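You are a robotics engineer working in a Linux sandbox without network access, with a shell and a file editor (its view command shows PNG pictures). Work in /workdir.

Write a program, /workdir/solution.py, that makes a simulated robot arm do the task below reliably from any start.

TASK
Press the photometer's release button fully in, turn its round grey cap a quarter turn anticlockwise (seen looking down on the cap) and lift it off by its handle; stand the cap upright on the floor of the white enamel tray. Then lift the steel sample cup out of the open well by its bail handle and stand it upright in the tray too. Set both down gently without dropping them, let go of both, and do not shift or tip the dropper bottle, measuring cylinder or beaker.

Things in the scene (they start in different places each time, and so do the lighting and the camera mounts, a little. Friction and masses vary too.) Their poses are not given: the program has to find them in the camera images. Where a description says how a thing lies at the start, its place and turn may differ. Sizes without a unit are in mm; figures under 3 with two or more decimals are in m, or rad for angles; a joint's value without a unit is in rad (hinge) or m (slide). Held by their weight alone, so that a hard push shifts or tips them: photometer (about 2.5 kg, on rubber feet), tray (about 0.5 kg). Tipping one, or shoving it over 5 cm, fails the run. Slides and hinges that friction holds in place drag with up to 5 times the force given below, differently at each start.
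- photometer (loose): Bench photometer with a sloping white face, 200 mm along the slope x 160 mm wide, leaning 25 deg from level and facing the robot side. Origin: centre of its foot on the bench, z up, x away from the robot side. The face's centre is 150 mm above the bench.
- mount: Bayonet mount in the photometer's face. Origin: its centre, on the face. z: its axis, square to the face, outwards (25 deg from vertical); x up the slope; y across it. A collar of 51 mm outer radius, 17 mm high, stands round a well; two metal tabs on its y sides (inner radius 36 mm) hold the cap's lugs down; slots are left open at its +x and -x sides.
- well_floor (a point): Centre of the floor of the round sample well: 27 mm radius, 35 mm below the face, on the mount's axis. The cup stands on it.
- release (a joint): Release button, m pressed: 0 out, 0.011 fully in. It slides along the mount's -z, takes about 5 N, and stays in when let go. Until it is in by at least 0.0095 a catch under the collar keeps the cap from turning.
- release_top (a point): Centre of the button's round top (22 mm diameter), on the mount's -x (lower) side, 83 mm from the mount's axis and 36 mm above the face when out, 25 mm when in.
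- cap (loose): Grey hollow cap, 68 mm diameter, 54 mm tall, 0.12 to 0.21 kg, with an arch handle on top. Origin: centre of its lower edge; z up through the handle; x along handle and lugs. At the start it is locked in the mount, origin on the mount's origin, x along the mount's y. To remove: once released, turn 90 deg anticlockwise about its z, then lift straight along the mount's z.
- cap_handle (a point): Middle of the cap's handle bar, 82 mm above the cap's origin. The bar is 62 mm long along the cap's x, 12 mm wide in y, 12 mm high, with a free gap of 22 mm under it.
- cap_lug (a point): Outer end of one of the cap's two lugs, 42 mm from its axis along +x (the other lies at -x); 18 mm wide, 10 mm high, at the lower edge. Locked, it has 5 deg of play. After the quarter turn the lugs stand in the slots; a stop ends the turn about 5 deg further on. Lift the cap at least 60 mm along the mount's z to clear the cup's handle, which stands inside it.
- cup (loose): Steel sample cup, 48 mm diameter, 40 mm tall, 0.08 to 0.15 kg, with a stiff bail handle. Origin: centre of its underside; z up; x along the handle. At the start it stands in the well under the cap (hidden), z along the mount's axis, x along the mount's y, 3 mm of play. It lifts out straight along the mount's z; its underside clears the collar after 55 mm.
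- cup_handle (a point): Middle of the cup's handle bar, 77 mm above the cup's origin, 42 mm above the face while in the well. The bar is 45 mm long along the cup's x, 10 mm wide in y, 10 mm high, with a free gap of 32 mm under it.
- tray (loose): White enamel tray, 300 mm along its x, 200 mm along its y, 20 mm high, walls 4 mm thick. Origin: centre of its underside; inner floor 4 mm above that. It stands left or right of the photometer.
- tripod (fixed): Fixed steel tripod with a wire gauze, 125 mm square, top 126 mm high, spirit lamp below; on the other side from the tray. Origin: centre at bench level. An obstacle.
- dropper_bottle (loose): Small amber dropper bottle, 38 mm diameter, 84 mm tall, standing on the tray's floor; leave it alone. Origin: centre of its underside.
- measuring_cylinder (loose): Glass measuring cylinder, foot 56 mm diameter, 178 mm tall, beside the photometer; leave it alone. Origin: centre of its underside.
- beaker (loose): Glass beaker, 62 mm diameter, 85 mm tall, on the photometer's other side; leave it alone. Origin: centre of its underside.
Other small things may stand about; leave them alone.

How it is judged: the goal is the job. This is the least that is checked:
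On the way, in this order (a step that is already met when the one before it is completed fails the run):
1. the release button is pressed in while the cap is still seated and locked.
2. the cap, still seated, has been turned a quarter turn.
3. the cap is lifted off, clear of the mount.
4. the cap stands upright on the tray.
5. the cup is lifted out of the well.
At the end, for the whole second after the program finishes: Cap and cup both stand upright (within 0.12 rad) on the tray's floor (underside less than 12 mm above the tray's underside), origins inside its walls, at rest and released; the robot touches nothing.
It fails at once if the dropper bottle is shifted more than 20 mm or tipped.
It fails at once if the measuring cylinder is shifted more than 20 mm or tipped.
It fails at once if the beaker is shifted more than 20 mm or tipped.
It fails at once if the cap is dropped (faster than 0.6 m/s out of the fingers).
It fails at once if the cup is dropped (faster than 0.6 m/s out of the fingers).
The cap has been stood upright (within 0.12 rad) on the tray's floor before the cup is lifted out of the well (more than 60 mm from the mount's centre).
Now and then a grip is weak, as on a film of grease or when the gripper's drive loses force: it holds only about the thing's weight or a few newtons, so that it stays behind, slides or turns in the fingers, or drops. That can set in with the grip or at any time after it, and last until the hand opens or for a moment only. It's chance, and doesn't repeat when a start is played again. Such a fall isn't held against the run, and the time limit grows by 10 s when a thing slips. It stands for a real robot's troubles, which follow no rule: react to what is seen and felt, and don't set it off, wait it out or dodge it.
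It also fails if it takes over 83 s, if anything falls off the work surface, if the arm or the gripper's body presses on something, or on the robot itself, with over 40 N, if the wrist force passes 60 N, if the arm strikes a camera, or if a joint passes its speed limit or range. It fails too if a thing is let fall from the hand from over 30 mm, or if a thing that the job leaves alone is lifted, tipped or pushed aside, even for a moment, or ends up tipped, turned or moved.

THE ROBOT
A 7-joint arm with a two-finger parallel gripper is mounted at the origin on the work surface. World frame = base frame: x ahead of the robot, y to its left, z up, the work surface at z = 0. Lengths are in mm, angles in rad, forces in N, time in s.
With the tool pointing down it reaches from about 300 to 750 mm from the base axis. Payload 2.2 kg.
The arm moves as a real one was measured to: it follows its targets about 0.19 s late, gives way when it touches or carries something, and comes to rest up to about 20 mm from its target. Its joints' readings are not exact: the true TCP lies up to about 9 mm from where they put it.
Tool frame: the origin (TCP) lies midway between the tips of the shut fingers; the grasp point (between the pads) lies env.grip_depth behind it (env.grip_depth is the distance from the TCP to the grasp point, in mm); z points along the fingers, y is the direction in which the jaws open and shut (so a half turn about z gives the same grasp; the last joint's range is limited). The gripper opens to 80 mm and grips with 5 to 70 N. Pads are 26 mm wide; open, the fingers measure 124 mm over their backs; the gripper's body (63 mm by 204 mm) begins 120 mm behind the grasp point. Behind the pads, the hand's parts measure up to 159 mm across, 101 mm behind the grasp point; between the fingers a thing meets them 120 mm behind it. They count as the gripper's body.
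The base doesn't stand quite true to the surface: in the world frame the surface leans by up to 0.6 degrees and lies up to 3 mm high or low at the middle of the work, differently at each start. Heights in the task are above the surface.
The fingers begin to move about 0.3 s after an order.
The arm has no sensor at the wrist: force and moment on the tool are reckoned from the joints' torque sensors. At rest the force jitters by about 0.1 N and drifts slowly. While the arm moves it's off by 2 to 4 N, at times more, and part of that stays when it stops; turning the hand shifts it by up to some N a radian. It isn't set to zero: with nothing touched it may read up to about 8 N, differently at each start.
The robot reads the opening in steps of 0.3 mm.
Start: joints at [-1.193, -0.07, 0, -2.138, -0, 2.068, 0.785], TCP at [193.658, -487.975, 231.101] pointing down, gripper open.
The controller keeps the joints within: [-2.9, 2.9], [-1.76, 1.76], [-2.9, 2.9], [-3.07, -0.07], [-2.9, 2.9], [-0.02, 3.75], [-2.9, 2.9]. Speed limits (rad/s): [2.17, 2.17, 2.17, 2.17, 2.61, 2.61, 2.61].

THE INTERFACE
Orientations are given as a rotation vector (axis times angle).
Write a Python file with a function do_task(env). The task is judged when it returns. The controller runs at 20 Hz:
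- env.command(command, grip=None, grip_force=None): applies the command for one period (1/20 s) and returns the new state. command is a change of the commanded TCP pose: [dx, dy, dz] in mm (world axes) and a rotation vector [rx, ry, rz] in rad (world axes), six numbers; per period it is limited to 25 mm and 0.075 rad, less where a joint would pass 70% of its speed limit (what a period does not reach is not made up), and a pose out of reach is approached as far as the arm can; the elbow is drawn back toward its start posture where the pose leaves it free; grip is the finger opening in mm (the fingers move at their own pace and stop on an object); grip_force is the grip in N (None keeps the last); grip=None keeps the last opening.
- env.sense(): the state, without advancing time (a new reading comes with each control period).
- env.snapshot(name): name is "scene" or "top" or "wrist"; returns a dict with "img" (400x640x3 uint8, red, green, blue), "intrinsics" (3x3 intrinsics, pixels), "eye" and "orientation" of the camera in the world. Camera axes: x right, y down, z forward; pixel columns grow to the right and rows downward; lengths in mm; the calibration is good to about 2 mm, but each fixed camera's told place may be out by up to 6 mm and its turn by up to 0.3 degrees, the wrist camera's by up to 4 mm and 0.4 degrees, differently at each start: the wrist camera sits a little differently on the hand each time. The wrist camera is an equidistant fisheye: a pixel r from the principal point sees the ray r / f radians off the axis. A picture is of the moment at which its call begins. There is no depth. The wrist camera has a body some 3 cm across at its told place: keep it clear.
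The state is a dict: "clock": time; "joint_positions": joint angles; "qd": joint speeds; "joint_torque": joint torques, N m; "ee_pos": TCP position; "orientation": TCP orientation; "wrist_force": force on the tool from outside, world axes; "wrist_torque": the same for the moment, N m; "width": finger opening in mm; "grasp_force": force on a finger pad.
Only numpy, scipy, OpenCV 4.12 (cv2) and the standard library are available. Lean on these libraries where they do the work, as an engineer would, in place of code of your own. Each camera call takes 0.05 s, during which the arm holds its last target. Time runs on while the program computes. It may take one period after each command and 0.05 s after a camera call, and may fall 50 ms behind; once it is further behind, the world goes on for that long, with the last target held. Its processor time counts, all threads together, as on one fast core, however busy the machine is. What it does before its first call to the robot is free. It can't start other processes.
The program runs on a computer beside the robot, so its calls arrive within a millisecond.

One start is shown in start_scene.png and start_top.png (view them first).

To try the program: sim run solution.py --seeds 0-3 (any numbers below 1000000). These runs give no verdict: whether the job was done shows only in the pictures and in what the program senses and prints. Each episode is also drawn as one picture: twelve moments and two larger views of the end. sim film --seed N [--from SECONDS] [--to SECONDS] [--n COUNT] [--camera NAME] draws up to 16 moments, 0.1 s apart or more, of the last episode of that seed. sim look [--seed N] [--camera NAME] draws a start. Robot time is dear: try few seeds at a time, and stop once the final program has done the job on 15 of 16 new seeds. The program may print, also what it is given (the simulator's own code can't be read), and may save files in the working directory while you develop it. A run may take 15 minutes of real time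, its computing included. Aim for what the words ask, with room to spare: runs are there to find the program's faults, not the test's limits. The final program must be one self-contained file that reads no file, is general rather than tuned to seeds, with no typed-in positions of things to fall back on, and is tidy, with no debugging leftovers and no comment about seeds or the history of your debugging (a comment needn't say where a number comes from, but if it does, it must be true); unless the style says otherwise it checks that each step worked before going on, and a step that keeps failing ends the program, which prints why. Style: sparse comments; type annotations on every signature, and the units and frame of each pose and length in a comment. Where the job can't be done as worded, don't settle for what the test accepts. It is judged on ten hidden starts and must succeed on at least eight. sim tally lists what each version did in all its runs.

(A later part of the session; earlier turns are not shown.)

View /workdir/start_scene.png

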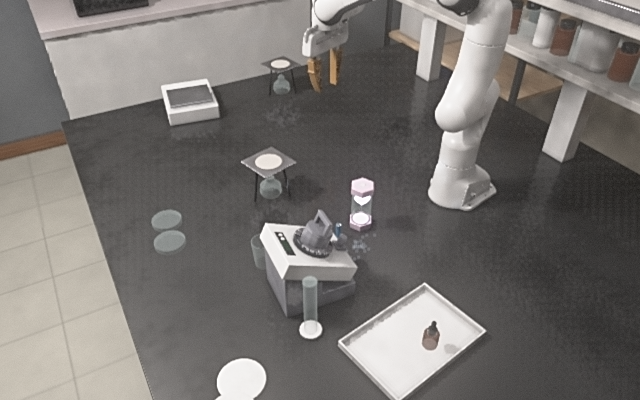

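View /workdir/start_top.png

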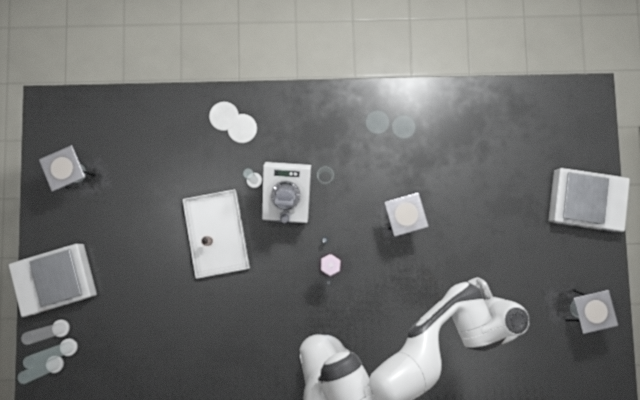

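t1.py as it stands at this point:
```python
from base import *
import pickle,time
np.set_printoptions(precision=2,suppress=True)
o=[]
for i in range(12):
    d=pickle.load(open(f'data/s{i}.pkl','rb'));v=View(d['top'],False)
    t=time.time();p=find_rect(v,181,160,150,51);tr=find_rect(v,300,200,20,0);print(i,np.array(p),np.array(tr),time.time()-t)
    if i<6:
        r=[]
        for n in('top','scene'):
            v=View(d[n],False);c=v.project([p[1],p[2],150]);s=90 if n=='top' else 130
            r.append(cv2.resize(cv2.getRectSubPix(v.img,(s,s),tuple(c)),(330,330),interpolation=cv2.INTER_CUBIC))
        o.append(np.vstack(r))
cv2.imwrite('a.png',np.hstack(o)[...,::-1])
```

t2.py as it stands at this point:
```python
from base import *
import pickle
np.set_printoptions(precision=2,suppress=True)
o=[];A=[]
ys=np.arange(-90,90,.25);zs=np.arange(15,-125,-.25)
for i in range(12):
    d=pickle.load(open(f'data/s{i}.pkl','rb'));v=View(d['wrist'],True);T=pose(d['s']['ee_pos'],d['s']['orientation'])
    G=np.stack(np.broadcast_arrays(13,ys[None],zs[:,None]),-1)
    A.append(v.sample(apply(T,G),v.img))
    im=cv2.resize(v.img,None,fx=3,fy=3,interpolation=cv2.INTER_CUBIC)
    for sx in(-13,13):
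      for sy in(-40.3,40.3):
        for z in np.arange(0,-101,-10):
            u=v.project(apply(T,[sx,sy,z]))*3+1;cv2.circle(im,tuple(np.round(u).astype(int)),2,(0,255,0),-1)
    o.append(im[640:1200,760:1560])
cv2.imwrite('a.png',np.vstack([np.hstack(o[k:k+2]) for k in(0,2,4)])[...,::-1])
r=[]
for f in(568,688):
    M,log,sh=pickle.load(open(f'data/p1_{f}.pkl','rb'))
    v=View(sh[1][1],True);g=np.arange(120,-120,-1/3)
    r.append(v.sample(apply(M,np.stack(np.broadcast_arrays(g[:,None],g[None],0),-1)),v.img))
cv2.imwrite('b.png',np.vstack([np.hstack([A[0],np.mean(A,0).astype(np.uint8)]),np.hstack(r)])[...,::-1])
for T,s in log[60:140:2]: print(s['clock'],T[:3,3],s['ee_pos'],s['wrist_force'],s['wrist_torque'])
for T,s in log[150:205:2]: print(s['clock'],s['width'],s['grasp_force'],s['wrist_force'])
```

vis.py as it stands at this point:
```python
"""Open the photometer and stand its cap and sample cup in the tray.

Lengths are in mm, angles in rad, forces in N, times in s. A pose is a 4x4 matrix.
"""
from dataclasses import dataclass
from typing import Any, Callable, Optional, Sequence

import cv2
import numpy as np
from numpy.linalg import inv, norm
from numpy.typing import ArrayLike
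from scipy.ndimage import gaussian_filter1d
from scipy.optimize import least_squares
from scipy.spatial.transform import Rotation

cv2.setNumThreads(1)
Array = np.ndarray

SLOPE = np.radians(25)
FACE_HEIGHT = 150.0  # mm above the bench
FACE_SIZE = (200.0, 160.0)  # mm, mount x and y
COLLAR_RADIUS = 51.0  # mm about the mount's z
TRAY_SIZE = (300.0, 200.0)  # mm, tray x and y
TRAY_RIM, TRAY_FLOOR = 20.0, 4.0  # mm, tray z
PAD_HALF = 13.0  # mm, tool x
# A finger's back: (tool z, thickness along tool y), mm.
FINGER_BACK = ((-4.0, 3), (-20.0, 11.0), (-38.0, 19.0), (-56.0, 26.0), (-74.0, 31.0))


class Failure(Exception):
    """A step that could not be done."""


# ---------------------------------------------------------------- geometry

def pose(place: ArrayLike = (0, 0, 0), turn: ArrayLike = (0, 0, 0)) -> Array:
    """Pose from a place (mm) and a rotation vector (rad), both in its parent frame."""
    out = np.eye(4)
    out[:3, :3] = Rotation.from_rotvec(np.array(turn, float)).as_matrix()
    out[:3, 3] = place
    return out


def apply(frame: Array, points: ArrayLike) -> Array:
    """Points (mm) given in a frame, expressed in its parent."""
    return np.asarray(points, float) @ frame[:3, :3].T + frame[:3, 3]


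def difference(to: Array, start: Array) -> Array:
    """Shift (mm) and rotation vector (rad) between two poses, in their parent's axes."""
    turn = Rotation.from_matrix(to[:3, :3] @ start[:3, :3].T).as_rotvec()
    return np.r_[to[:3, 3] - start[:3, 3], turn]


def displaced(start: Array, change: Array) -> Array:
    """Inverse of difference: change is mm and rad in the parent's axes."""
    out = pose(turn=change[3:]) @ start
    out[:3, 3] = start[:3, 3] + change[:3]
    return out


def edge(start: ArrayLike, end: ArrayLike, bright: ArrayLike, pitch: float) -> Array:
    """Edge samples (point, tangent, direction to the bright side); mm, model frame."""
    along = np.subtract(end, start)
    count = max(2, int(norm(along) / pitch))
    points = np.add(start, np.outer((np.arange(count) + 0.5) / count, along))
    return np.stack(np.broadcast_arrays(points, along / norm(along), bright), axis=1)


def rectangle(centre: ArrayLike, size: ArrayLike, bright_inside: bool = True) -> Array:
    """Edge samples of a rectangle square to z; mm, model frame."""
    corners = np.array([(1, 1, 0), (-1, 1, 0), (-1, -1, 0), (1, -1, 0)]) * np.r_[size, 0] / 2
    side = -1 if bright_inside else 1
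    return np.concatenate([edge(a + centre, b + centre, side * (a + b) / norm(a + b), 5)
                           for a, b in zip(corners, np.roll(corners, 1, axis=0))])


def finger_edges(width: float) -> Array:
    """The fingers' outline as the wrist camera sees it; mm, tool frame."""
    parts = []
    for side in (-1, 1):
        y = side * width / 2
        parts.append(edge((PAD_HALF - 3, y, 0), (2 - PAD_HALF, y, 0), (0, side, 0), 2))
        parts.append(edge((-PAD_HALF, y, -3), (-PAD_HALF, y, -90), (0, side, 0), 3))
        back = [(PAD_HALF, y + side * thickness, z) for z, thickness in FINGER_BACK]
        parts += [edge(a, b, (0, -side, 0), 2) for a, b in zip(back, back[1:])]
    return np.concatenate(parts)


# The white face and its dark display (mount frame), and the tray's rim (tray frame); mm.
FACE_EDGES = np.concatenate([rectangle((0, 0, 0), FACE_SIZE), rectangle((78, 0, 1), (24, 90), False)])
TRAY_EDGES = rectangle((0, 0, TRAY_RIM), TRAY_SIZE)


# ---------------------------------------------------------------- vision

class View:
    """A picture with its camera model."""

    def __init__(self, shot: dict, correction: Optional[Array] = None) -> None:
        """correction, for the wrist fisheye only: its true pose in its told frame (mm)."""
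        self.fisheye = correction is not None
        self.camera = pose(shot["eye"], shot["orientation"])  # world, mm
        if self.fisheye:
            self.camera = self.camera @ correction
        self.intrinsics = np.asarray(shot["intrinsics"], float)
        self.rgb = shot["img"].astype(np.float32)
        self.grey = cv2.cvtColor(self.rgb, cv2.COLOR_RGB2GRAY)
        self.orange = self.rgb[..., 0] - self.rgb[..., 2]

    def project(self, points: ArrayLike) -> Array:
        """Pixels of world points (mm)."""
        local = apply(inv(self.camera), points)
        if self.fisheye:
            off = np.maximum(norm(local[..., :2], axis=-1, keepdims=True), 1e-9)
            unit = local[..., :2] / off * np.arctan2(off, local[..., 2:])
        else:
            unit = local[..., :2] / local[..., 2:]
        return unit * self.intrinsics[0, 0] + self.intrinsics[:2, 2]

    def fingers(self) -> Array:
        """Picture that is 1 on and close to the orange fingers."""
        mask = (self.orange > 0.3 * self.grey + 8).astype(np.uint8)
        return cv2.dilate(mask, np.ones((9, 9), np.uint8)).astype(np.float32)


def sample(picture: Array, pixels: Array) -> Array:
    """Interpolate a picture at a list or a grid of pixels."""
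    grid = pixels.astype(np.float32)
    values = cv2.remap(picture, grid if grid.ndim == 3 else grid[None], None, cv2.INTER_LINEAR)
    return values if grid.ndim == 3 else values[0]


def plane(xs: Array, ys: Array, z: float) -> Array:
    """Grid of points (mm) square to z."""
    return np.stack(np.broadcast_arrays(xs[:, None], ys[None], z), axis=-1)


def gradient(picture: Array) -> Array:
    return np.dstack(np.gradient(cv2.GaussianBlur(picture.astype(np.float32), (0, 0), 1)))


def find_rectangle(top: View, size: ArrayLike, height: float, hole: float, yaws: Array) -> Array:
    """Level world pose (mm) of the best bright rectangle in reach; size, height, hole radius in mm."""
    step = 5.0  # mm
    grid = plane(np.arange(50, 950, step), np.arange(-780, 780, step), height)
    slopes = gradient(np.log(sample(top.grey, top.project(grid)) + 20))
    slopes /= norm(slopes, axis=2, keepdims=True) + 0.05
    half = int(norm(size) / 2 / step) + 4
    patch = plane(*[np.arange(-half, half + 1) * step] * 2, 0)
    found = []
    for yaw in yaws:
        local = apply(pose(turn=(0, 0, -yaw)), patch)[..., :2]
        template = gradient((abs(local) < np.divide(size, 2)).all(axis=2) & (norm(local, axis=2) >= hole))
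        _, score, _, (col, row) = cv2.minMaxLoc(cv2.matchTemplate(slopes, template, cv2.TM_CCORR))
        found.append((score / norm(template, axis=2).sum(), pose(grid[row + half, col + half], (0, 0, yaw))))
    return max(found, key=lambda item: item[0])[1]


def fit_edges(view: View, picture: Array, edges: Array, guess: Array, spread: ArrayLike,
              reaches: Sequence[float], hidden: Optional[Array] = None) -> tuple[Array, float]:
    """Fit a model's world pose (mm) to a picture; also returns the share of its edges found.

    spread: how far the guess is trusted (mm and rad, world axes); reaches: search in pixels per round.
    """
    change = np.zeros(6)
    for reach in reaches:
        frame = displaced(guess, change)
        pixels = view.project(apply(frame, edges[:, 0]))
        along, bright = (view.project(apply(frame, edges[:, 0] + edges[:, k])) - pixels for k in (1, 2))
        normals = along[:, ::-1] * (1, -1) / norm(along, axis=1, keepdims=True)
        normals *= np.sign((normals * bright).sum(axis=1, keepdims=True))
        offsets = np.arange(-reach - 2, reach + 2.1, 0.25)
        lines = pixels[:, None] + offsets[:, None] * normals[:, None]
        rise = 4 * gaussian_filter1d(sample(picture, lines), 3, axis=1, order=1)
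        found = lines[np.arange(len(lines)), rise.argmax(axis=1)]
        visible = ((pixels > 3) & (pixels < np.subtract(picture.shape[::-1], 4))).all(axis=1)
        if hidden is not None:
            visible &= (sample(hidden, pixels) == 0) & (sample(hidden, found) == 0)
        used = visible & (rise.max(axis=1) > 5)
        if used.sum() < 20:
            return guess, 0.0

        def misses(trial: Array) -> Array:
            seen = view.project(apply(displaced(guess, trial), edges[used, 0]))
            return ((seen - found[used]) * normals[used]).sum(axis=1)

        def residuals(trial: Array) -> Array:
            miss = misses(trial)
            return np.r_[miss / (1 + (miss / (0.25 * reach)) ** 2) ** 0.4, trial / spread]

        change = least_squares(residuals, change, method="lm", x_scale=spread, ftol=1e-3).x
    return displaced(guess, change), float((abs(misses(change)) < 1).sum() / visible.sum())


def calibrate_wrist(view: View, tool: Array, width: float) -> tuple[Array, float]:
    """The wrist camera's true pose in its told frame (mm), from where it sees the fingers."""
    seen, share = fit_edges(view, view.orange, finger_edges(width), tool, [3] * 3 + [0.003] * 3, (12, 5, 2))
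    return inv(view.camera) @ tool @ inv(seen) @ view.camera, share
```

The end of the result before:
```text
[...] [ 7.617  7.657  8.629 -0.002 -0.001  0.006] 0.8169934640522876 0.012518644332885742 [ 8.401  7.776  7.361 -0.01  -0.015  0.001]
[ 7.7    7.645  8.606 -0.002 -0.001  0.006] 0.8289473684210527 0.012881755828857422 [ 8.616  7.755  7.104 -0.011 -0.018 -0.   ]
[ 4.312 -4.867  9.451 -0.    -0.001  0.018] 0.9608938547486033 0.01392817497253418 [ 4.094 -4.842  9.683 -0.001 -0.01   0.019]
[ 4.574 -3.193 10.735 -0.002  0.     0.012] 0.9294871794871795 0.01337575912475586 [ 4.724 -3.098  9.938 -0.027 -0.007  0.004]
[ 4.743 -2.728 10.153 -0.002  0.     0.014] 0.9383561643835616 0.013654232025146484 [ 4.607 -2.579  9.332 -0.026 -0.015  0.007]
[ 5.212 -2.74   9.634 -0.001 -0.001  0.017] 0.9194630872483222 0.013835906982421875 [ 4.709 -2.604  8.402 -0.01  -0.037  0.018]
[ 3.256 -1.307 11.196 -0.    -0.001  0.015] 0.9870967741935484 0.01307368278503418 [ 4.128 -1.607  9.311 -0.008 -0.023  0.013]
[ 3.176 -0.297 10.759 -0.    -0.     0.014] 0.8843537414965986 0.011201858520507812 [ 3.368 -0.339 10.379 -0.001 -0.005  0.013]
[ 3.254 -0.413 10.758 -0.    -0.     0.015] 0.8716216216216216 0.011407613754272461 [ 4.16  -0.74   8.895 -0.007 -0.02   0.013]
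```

```bash
cd /workdir; sed -i 's/^FINGER_BACK = .*/FINGER_BACK = ((-4.0, 3.2), (-20.0, 10.5), (-38.0, 18.7), (-56.0, 26.1), (-74.0, 31.7))/' vis.py
cat > t4.py <<'E'
from vis import *
import pickle,time
np.set_printoptions(precision=3,suppress=True,linewidth=170)
D=[pickle.load(open(f'data/s{i}.pkl','rb')) for i in range(12)]
o=[]
for i,f in((3,568),(2,688)):
    d=D[i];c,_=calibrate_wrist(View(d['wrist'],np.eye(4)),pose(d['s']['ee_pos'],d['s']['orientation']),d['s']['width'])
    M,log,sh=pickle.load(open(f'data/p1_{f}.pkl','rb'))
    for n in('top','scene'):
        v=View(d[n]);F,q=fit_edges(v,v.grey,FACE_EDGES,M,[15,15,1,.004,.004,.1],(4,2,2));print(n,difference(F,M),q)
    for k,(s,shot) in enumerate(sh[1:8]):
        v=View(shot,c)
        F,q=fit_edges(v,v.grey,FACE_EDGES,M,[15,15,10,.004,.004,.1],(16,6,2),v.fingers())
        F,q=fit_edges(v,v.grey,rectangle((0,0,0),FACE_SIZE),F,[15,15,10,.1,.1,.1],(3,2,2),v.fingers())
        oo=np.arange(-4,4,.05);r=[]
        for x,sg,ys in((66,-1,(-20,40)),(90,1,(-20,40)),(100,-1,(-20,70)),(-100,1,(25,70))):
            g=gaussian_filter1d(sample(v.grey,v.project(apply(F,plane(x+oo,np.arange(*ys,1.),0)))).mean(1),12,order=1);r.append(x+oo[(sg*g).argmax()])
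        for y,sg in((45,1),(-45,-1)):
            g=gaussian_filter1d(sample(v.grey,v.project(apply(F,plane(np.arange(70,87,1.),y+oo,0)))).mean(0),12,order=1);r.append(y+oo[(sg*g).argmax()])
        print(difference(F,M),q,np.array(r))
        if k in(2,5):
            im=cv2.resize(shot['img'],None,fx=4,fy=4,interpolation=cv2.INTER_CUBIC)
            a=np.linspace(0,6.28,60);ci=lambda x,r,z:np.c_[x+r*np.cos(a),r*np.sin(a),0*a+z]
            for u in v.project(apply(F,np.r_[FACE_EDGES[:,0],ci(0,51,17),ci(0,34,54),ci(-83,11,36),rectangle((0,0,88),(12,62))[:,0]])): cv2.circle(im,tuple(np.round(u*4+1.5).astype(int)),1,(255,0,0),-1)
            o.append(im[400:1240,(960 if k==2 else 1300):][:,:960])
cv2.imwrite('a.png',np.vstack([np.hstack(o[:2]),np.hstack(o[2:])])[...,::-1])
E
python3 t4.py
```

View /workdir/a.png

```text
top [ 4.397  0.505  0.184 -0.     0.001 -0.003] 0.776595744680851
scene [ 8.241  8.814  0.012 -0.     0.    -0.017] 0.723404255319149
[ 7.615  5.609  8.049 -0.011 -0.023  0.   ] 0.9253731343283582 [ 65.75  89.65 100.05 -99.9   44.7  -44.6 ]
[ 8.977  5.127  7.973 -0.017 -0.01  -0.003] 0.9829059829059829 [  65.45   89.6   100.   -100.     44.3   -44.9 ]
[ 8.778  6.052  7.591 -0.018 -0.018 -0.004] 0.9646017699115044 [  65.6    89.85   99.9  -100.1    44.55  -46.6 ]
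[ 9.226  6.073  8.206 -0.015  0.005 -0.001] 0.9907407407407407 [  65.3    89.85  100.   -100.1    44.35  -45.65]
[ 7.516  6.395  8.835 -0.01  -0.006  0.001] 0.9469026548672567 [ 65.5   90.1   99.95 -99.7   44.1  -45.  ]
[ 8.367  7.747  7.706 -0.01  -0.011  0.001] 0.908256880733945 [  65.35   90.5   100.   -100.     44.15  -45.25]
[ 8.443  7.731  7.53  -0.01  -0.014  0.001] 0.9166666666666666 [ 65.5   90.35  99.9  -99.95  43.9  -45.1 ]
top [ 7.831 -3.027  0.205  0.     0.001  0.038] 0.723404255319149
scene [ 0.265 10.188 -0.043  0.001 -0.     0.017] 0.6595744680851063
[ 4.026 -4.734  9.733 -0.003 -0.012  0.019] 0.9555555555555556 [  66.45   89.35  100.   -100.1    44.6   -45.  ]
[ 4.915 -3.113 10.663 -0.018 -0.001  0.008] 0.9655172413793104 [  65.65   89.5    99.9  -100.     43.    -45.75]
[ 4.868 -2.669  9.922 -0.016 -0.006  0.01 ] 0.9732142857142857 [  65.6    89.85   99.95 -100.     43.3   -48.3 ]
[ 5.687 -2.809 11.054  0.008  0.026  0.018] 0.9541284403669725 [  64.9    89.75   99.95 -100.1    42.95  -46.85]
[ 3.366 -1.332 11.132 -0.001 -0.003  0.016] 0.9819819819819819 [  65.8    90.4   100.   -100.15   44.1   -45.6 ]
[ 2.222  0.047 12.531  0.007  0.017  0.016] 0.9029126213592233 [  65.3    90.45  100.   -100.1    43.7   -45.6 ]
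[ 2.725 -0.218 11.748  0.003  0.009  0.016] 0.9230769230769231 [ 65.4   90.4  100.   -99.95  43.75 -45.45]
```

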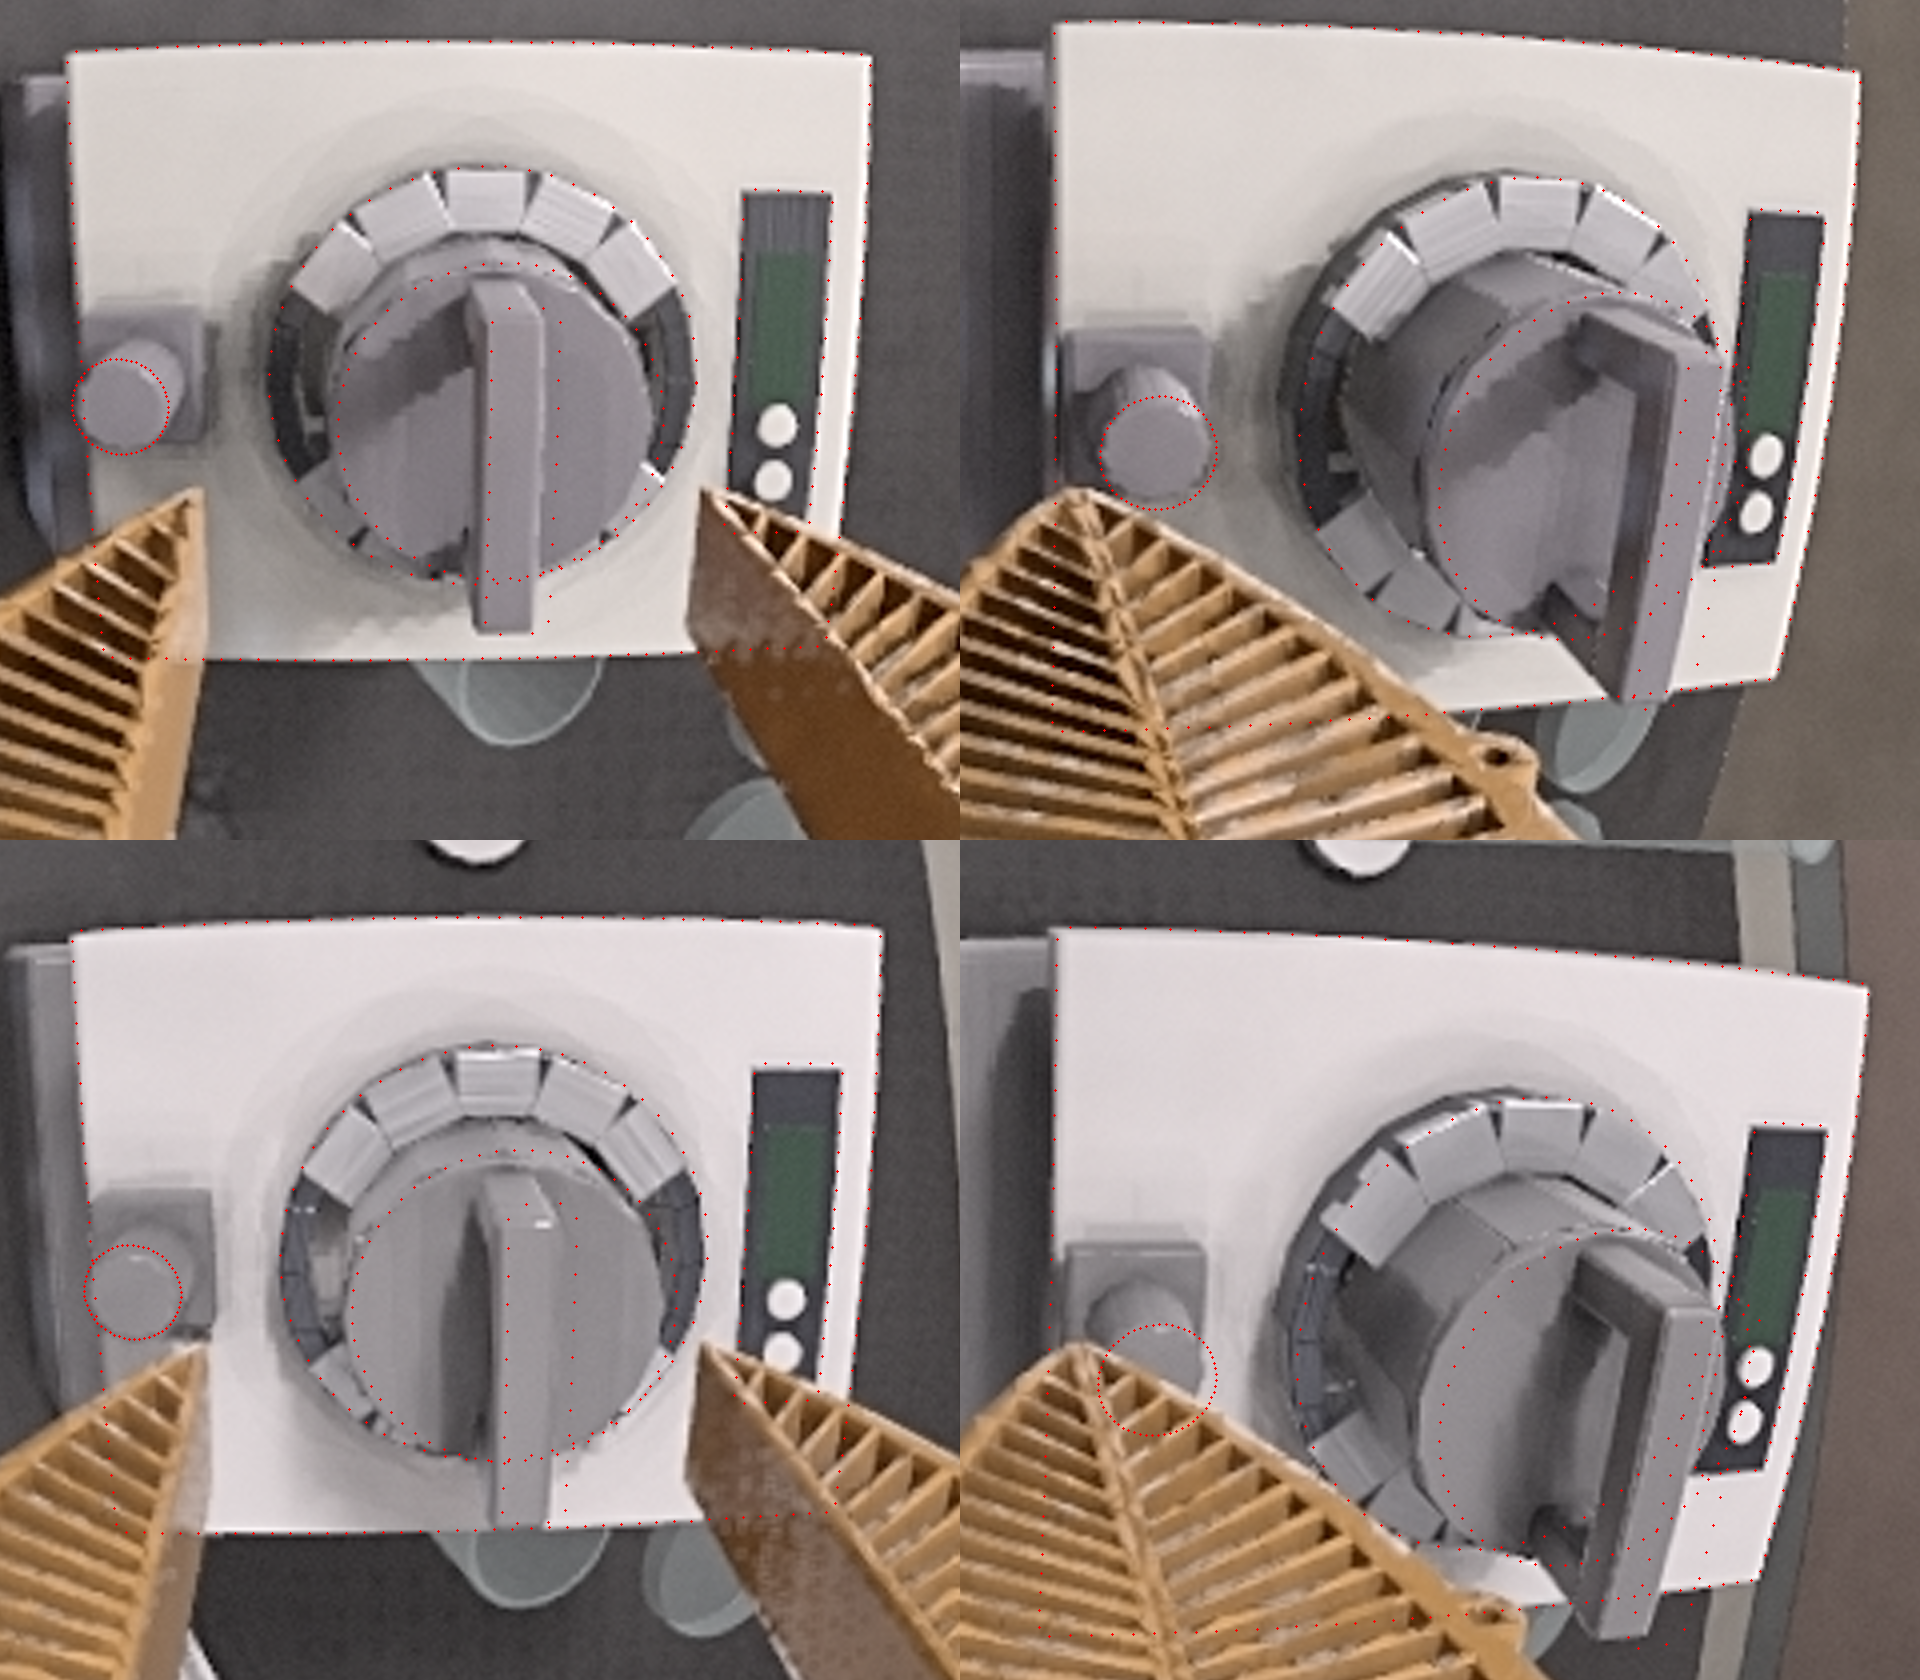

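```bash
cd /workdir; cat > rest.py <<'E'


def find_bottle(views: Sequence[View], tray: Array) -> Array:
    """The amber bottle's place in the tray frame (x, y; mm)."""
    xs, ys = np.arange(-135, 136, 3.0), np.arange(-84, 85, 3.0)
    score = np.zeros((len(xs), len(ys)), np.float32)
    for view in views:
        amber = view.orange / (view.grey + 60)
        for z in (15, 30, 45):
            layer = sample(amber, view.project(apply(tray, plane(xs, ys, z))))
            score += np.maximum(layer - max(0, np.median(layer)), 0)
    _, _, _, (col, row) = cv2.minMaxLoc(cv2.GaussianBlur(score, (0, 0), 3))
    return np.array([xs[row], ys[col]])


def choose_spots(tray: Array, bottle: Array, mount: Array) -> Array:
    """World places (mm) on the tray's floor for cap and cup, with the most room all round."""
    spots = plane(np.arange(-100, 101, 10.0), np.arange(-50, 51, 10.0), TRAY_FLOOR).reshape(-1, 3)
    walls = (np.divide(TRAY_SIZE, 2) - 4 - abs(spots[:, :2])).min(axis=1)
    from_bottle = norm(spots[:, :2] - bottle, axis=1) - BOTTLE_RADIUS
    from_photometer = norm(apply(tray, spots)[:, :2] - mount[:2, 3], axis=1) - norm(FACE_SIZE) / 2
    rooms = np.array([walls, from_bottle - 15, from_photometer - 50])
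    apart = norm(spots[:, None] - spots, axis=2) - CAP.radius - CUP.radius - 20
    crowding = (np.exp((CAP.radius - rooms) / 10).sum(axis=0)[:, None]
                + np.exp((CUP.radius - rooms) / 10).sum(axis=0) + np.exp(-apart / 10))
    return apply(tray, spots[list(np.unravel_index(crowding.argmin(), crowding.shape))])


# ---------------------------------------------------------------- motion

class Arm:
    """Follows tool poses (world, mm) and trims away the arm's sag and friction."""

    def __init__(self, env: Any) -> None:
        self.env = env
        self.state = env.sense()
        self.goal = self.sent = self.tool
        self.recent = [self.goal] * 8
        self.trim = np.zeros(6)  # mm and rad, world axes
        self.forces = [self.state["wrist_force"]] * 3
        self.zero = np.zeros(3)
        self.opening = 80.0  # mm
        self.held: Optional[float] = None  # width of what is in the fingers, mm

    @property
    def tool(self) -> Array:
        """Measured TCP pose; world, mm."""
        return pose(self.state["ee_pos"], self.state["orientation"])

    @property
    def force(self) -> Array:
        """Outside force on the tool since the last tare; world axes."""
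        return np.mean(self.forces, axis=0) - self.zero

    def tare(self) -> None:
        self.zero = self.zero + self.force

    def step(self, goal: Optional[Array] = None, soft: bool = False) -> None:
        """One period towards a world pose (mm); soft gives way to contact."""
        if goal is not None:
            self.goal = goal
        tool = self.tool
        error = np.mean([difference(late, tool) for late in self.recent[:6]], axis=0)
        if soft:
            error[:3] += self.force * max(0.0, 1 - 4 / max(norm(self.force), 1e-6))
        self.trim += 0.12 * np.clip(error, -TRIM_RATE, TRIM_RATE)
        change = difference(displaced(self.goal, self.trim), self.sent)
        change /= max(1.0, norm(change[:3]) / 25, norm(change[3:]) / 0.075)
        self.state = self.env.command(change, grip=self.opening, grip_force=GRIP_FORCE)
        self.sent = displaced(self.sent, change)
        self.recent = self.recent[1:] + [self.goal]
        self.forces = self.forces[1:] + [self.state["wrist_force"]]
        if norm(self.force) > 45:
            raise Failure("the hand met something unexpected")
        if self.held is not None and self.state["width"] < self.held / 2:
            self.held = None
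            raise Setback("it slipped out of the fingers")

    def wait(self, seconds: float, soft: bool = False) -> None:
        for _ in range(round(seconds / PERIOD)):
            self.step(soft=soft)

    def move(self, *targets: Array, speed: float = 420, spin: float = 1.3, soft: bool = False,
             until: Optional[Callable[[], bool]] = None) -> bool:
        """Move through world poses (mm) at up to speed (mm/s) and spin (rad/s); True if until cut it short."""
        start = self.goal
        legs = [difference(b, a) for a, b in zip((start, *targets), targets)]
        spans = np.array([max(1.5 * norm(leg[:3]) / speed, 1.5 * norm(leg[3:]) / spin,
                              np.sqrt(norm(leg[:3]) / 250), 0.1) for leg in legs])
        begins = np.r_[0, np.cumsum(spans[:-1] - 0.4 * np.minimum(spans[:-1], spans[1:]))]
        for time in np.arange(PERIOD, begins[-1] + spans[-1] + PERIOD, PERIOD):
            goal = start
            for leg, part in zip(legs, np.clip((time - begins) / spans, 0, 1)):
                goal = displaced(goal, leg * part ** 2 * (3 - 2 * part))
            self.step(goal, soft)
            if until and until():
                return True
        return False

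    def settle(self, within: float = 1.5, soft: bool = False) -> None:
        """Wait a little for the tool to rest within so many mm of its goal."""
        for count in range(30):
            before = self.tool
            self.step(soft=soft)
            error = difference(self.goal, self.tool)
            if (count > 5 and norm(error[:3]) < within and norm(error[3:]) < 0.01 * within
                    and norm(difference(self.tool, before)[:3]) < 0.3):
                return

    def creep(self, velocity: Array, limit: float, until: Callable[[], bool]) -> bool:
        """Advance (mm/s, world axes) by at most limit mm; True once until holds."""
        for _ in range(int(limit / norm(velocity) / PERIOD)):
            self.step(pose(velocity * PERIOD) @ self.goal)
            if until():
                return True
        return False

    def stay(self) -> None:
        """Take the present pose as the goal and ease off whatever the tool is leaning on."""
        self.goal = self.tool
        self.recent = [self.goal] * len(self.recent)
        self.trim = difference(self.sent, self.goal)
        self.trim[:3] += self.force / STIFFNESS


# ---------------------------------------------------------------- the job

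def over(frame: Array, place: ArrayLike, turn: float) -> Array:
    """World tool pose (mm) at a place in a frame (mm), pointing along its -z, turned about its z."""
    return frame @ pose(place, (0, 0, turn)) @ pose(turn=(np.pi, 0, 0))


def heading(frame: Array) -> float:
    """Angle of a world pose's x about the vertical."""
    return float(np.arctan2(frame[1, 0], frame[0, 0]))


def wrap(angle: float, period: float = 2 * np.pi) -> float:
    return (angle + period / 2) % period - period / 2


class Job:
    def __init__(self, env: Any) -> None:
        self.env = env
        self.arm = arm = Arm(env)
        top, scene = View(env.snapshot("top")), View(env.snapshot("scene"))
        arm.step()
        self.correction, share = calibrate_wrist(View(env.snapshot("wrist"), np.eye(4)), arm.tool, arm.state["width"])
        outline = (FACE_SIZE[0] * np.cos(SLOPE), FACE_SIZE[1])
        rough = find_rectangle(top, outline, FACE_HEIGHT, COLLAR_RADIUS, np.radians(np.arange(-44, 45, 4)))
        level = [15, 15, 0.1, 0.001, 0.001, 0.1]
        self.mount, s1 = fit_edges(top, top.grey, FACE_EDGES, rough @ pose(turn=(0, -SLOPE, 0)), level, (3, 2))
        rough = find_rectangle(top, TRAY_SIZE, TRAY_RIM, 0, np.radians(np.arange(-90, 90, 3)))
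        self.tray, s2 = fit_edges(top, top.grey, TRAY_EDGES, rough, level, (3, 2))
        self.bottle = find_bottle((top, scene), self.tray)
        print(share, s1, s2, self.mount[:3, 3], heading(self.mount), self.tray[:3, 3], self.bottle)

    def wrist(self) -> View:
        return View(self.env.snapshot("wrist"), self.correction)

    def sight_mount(self) -> None:
        view = self.wrist()
        guess = pose(self.mount[:3, 3], (0, 0, heading(self.mount))) @ pose(turn=(0, -SLOPE, 0))
        mount, share = fit_edges(view, view.grey, FACE_EDGES, guess, [15, 15, 10, 0.015, 0.015, 0.1],
                                 (16, 6, 2), view.fingers())
        print('mount', self.arm.state['clock'], difference(mount, guess), share)
        if share < 0.6:
            raise Failure("the wrist camera cannot make out the photometer's face")
        self.mount = mount

    def height(self) -> float:
        return float((inv(self.mount) @ self.arm.tool)[2, 3])

    def press(self) -> None:
        arm = self.arm
        arm.opening = 0
        arm.move(over(self.mount, (BUTTON_X, 0, BUTTON_OUT + 10), 0))
        arm.settle(2)
        arm.tare()
        self.wrist()
        axis = self.mount[:3, 2]
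        arm.creep(-12 * axis, 45, lambda: arm.force @ axis > 30)
        print('press', arm.state['clock'], (inv(self.mount) @ arm.tool)[:3, 3], arm.force)
        arm.stay()
        arm.move(over(self.mount, (BUTTON_X, 0, 80), 0))

    def grip(self, thing, turn) -> None:
        arm = self.arm
        arm.settle(4)
        self.sight_mount()
        arm.move(over(self.mount, (-1, 0, thing.seat + thing.handle - self.env.grip_depth), turn), speed=120)
        arm.settle()
        arm.tare()
        self.wrist()
        arm.opening = 0
        arm.wait(1.0, soft=True)
        print('grip', arm.state['clock'], arm.state['width'], arm.state['grasp_force'], arm.force, (inv(self.mount) @ arm.tool)[:3, 3])
        arm.held = thing.bar
        self.wrist()

    def place(self, thing, spot) -> None:
        arm = self.arm
        below = thing.handle - self.env.grip_depth
        azimuth = np.arctan2(spot[1], spot[0])
        q7 = np.clip(arm.state["joint_positions"][6], -2.0, 2.0)
        turn = np.pi / 4 + azimuth - q7
        high = arm.goal.copy()
        high[2, 3] = self.mount[2, 3] + 75 + below
        arm.move(high, over(pose(), (*spot[:2], high[2, 3]), turn), over(pose(spot), (0, 0, below + 18), turn))
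        arm.settle(3)
        self.wrist()
        arm.tare()
        arm.creep(np.array([0, 0, -18]), 45, lambda: arm.force[2] > 6)
        print('down', arm.state['clock'], arm.tool[:3, 3] - spot - (0, 0, below), arm.force)
        arm.stay()
        arm.held = None
        arm.opening = 40
        arm.wait(0.7)
        arm.move(pose((0, 0, 90)) @ arm.goal)
        arm.settle(6)
        self.wrist()
        arm.move(pose((0, 0, 110)) @ arm.goal)

    def run(self) -> None:
        arm = self.arm
        rough = self.mount
        arm.move(pose((0, 0, 90)) @ arm.goal, over(self.mount, (-40, 0, 170), 0))
        arm.settle(5)
        self.sight_mount()
        self.tray = pose(difference(self.mount, rough)[:3]) @ self.tray
        spots = choose_spots(self.tray, self.bottle, self.mount)
        turn = np.pi / 2 if arm.state["joint_positions"][6] > np.pi / 4 else -np.pi / 2
        self.press()
        arm.opening = 45
        arm.move(over(self.mount, (BUTTON_X, 0, 125), 0), over(self.mount, (0, 0, 125), turn))
        self.grip(CAP, turn)
        arm.move(arm.goal @ pose(turn=(0, 0, -np.radians(91))), spin=1.0, soft=True)
        arm.settle(2, soft=True)
        print('turn', arm.state['clock'], arm.force, np.degrees(wrap(heading(inv(self.mount) @ arm.tool) - turn)))
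        self.wrist()
        if arm.move(arm.goal @ pose((0, 0, -72)), speed=80, soft=True, until=lambda: norm(arm.force) > 16):
            raise Failure('stuck')
        self.place(CAP, spots[0])
        arm.move(over(self.mount, (0, 0, 140), turn), over(self.mount, (0, 0, 100), turn))
        self.grip(CUP, turn)
        if arm.move(arm.goal @ pose((0, 0, -75)), speed=80, soft=True, until=lambda: norm(arm.force) > 16):
            raise Failure('stuck')
        self.place(CUP, spots[1])


def do_task(env: Any) -> None:
    try:
        Job(env).run()
    except Failure as failure:
        print(f"Stopped: {failure}")
E
python3 - <<'E'
s=open('vis.py').read()
s=s.replace('''

class Failure(Exception):
    """A step that could not be done."""
''','''BUTTON_X, BUTTON_OUT, BUTTON_IN = -83.0, 36.0, 25.0  # mm, mount x and z
BOTTLE_RADIUS = 19.0  # mm
PERIOD = 0.05
GRIP_FORCE = 50.0
STIFFNESS = 1.2  # N/mm
TRIM_RATE = np.array([6.0] * 3 + [0.03] * 3)


@dataclass(frozen=True)
class Thing:
    name: str
    radius: float
    height: float
    handle: float
    bar: float
    span: float
    seat: float


CAP = Thing("cap", 34, 54, 82, 12, 62, 0)
CUP = Thing("cup", 24, 40, 77, 10, 45, -35)


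class Failure(Exception):
    """A step that could not be done."""


class Setback(Failure):
    """A step that went wrong but may be tried again."""
''')
open('vis.py','w').write(s)
E
cat > harness.py <<'E'


import pickle as _p
_do=do_task
np.set_printoptions(precision=3,suppress=True,linewidth=160)
class _Env:
    def __init__(s,e): s.e=e;s.grip_depth=e.grip_depth;s.log=[];s.shots=[];s.job=None
    def sense(s): return s.e.sense()
    def command(s,c,grip=None,grip_force=None):
        j=_J[0];grip,grip_force=_fault(s,j,grip,grip_force)
        r=s.e.command(c,grip=grip,grip_force=grip_force);s.log.append((r,j.arm.goal,j.arm.trim.copy(),j.arm.zero,getattr(j,'mount',None),grip));return r
    def snapshot(s,n):
        st=s.e.sense();r=s.e.snapshot(n);s.shots.append((n,st,r));return r
def _fault(e,j,g,f): return g,f
_J=[None];_init=Job.__init__
def _i(self,env): _J[0]=self;_init(self,env)
Job.__init__=_i
def do_task(env):
    e=_Env(env)
    try: _do(e)
    finally:
        tag="%d"%(e.shots[0][2]['eye'][0]*100);print('tag',tag)
        _p.dump((e.log,e.shots,{k:v for k,v in vars(_J[0]).items() if isinstance(v,np.ndarray)}),open(f'/workdir/data/r{tag}.pkl','wb'))
E
cat vis.py rest.py harness.py > dev.py; time sim run dev.py --seeds 2-3
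```

```text
seed 2: ran (48.12 s, 0.32 s of it while the program computed)
  peaks (forces smoothed over 0.04 s; joint_speed as a share of its limit): {'wrist_N': 36.08, 'joint_speed': 0.63}
  printed:
    0.9797297297297297 0.6702127659574468 1.0 [695.836 -47.065 150.002] -0.22388624298493892 [ 455.914 -240.395   20.004] [-48.  27.]
    mount 4.5667 [-3.559 -0.901  9.5   -0.002 -0.009 -0.019] 0.9171270718232044
    press 10.3667 [-83.449   0.02   19.624] [-25.782   3.158  21.928]
    mount 13.3167 [ 0.829  0.615 -0.274 -0.009 -0.009 -0.005] 0.9602649006622517
    grip 16.7167 9.423 49.999746680259705 [ 0.531 -1.035 -0.753] [-1.003  0.267 61.695]
    turn 19.5167 [ 0.694 -3.294 -2.676] 90.4496338263353
    down 26.3667 [ -0.134  -0.21  -22.837] [-0.387 -0.055 -2.476]
    mount 32.3167 [ 0.152  0.64  -0.367 -0.008 -0.009 -0.002] 0.9517241379310345
    grip 35.9167 7.329000000000001 50.00012844800949 [1.595 1.232 1.712] [-1.496  0.396 21.507]
    down 43.6667 [  0.056  -0.045 -22.952] [ 0.062 -0.103  1.512]
    tag 38546
seed 3: ran (38.09 s, 0.29 s of it while the program computed)
  peaks (forces smoothed over 0.04 s; joint_speed as a share of its limit): {'wrist_N': 37.33, 'joint_speed': 0.63}
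  printed:
    0.9459459459459459 0.776595744680851 1.0 [572.383  -6.792 150.002] 0.05194799143553559 [481.101 379.515  20.005] [-24. -33.]
    mount 4.3417 [ 3.206  4.996  8.114 -0.003 -0.015  0.005] 0.9502762430939227
    press 9.8417 [-85.824  -0.005  17.848] [-27.373  -1.623  20.985]
    mount 12.7917 [ 2.649  0.249 -0.306  0.003 -0.014  0.003] 0.9487179487179487
    grip 15.3417 9.423 49.998798072338104 [-2.547 -1.047 -0.451] [ 0.785 -0.095 63.955]
    turn 18.1417 [-3.117 -0.771  4.167] 90.5001543587214
    down 25.7917 [ -0.131   0.181 -19.053] [-1.99  -2.597  3.534]
    mount 32.6417 [ 0.351  0.404 -0.119  0.006 -0.021  0.002] 0.954248366013072
    grip 36.2417 9.074 4.504793286323547 [-0.713 -0.742  0.312] [-1.473  0.381 21.653]
    Stopped: it slipped out of the fingers
    tag 38203
seed 2 drawn, picture: /workdir/pics/film_16_2.png
seed 3 drawn, picture: /workdir/pics/film_16_3.png
2 run

real	1m2.492s
user	0m0.038s
sys	0m0.007s
```

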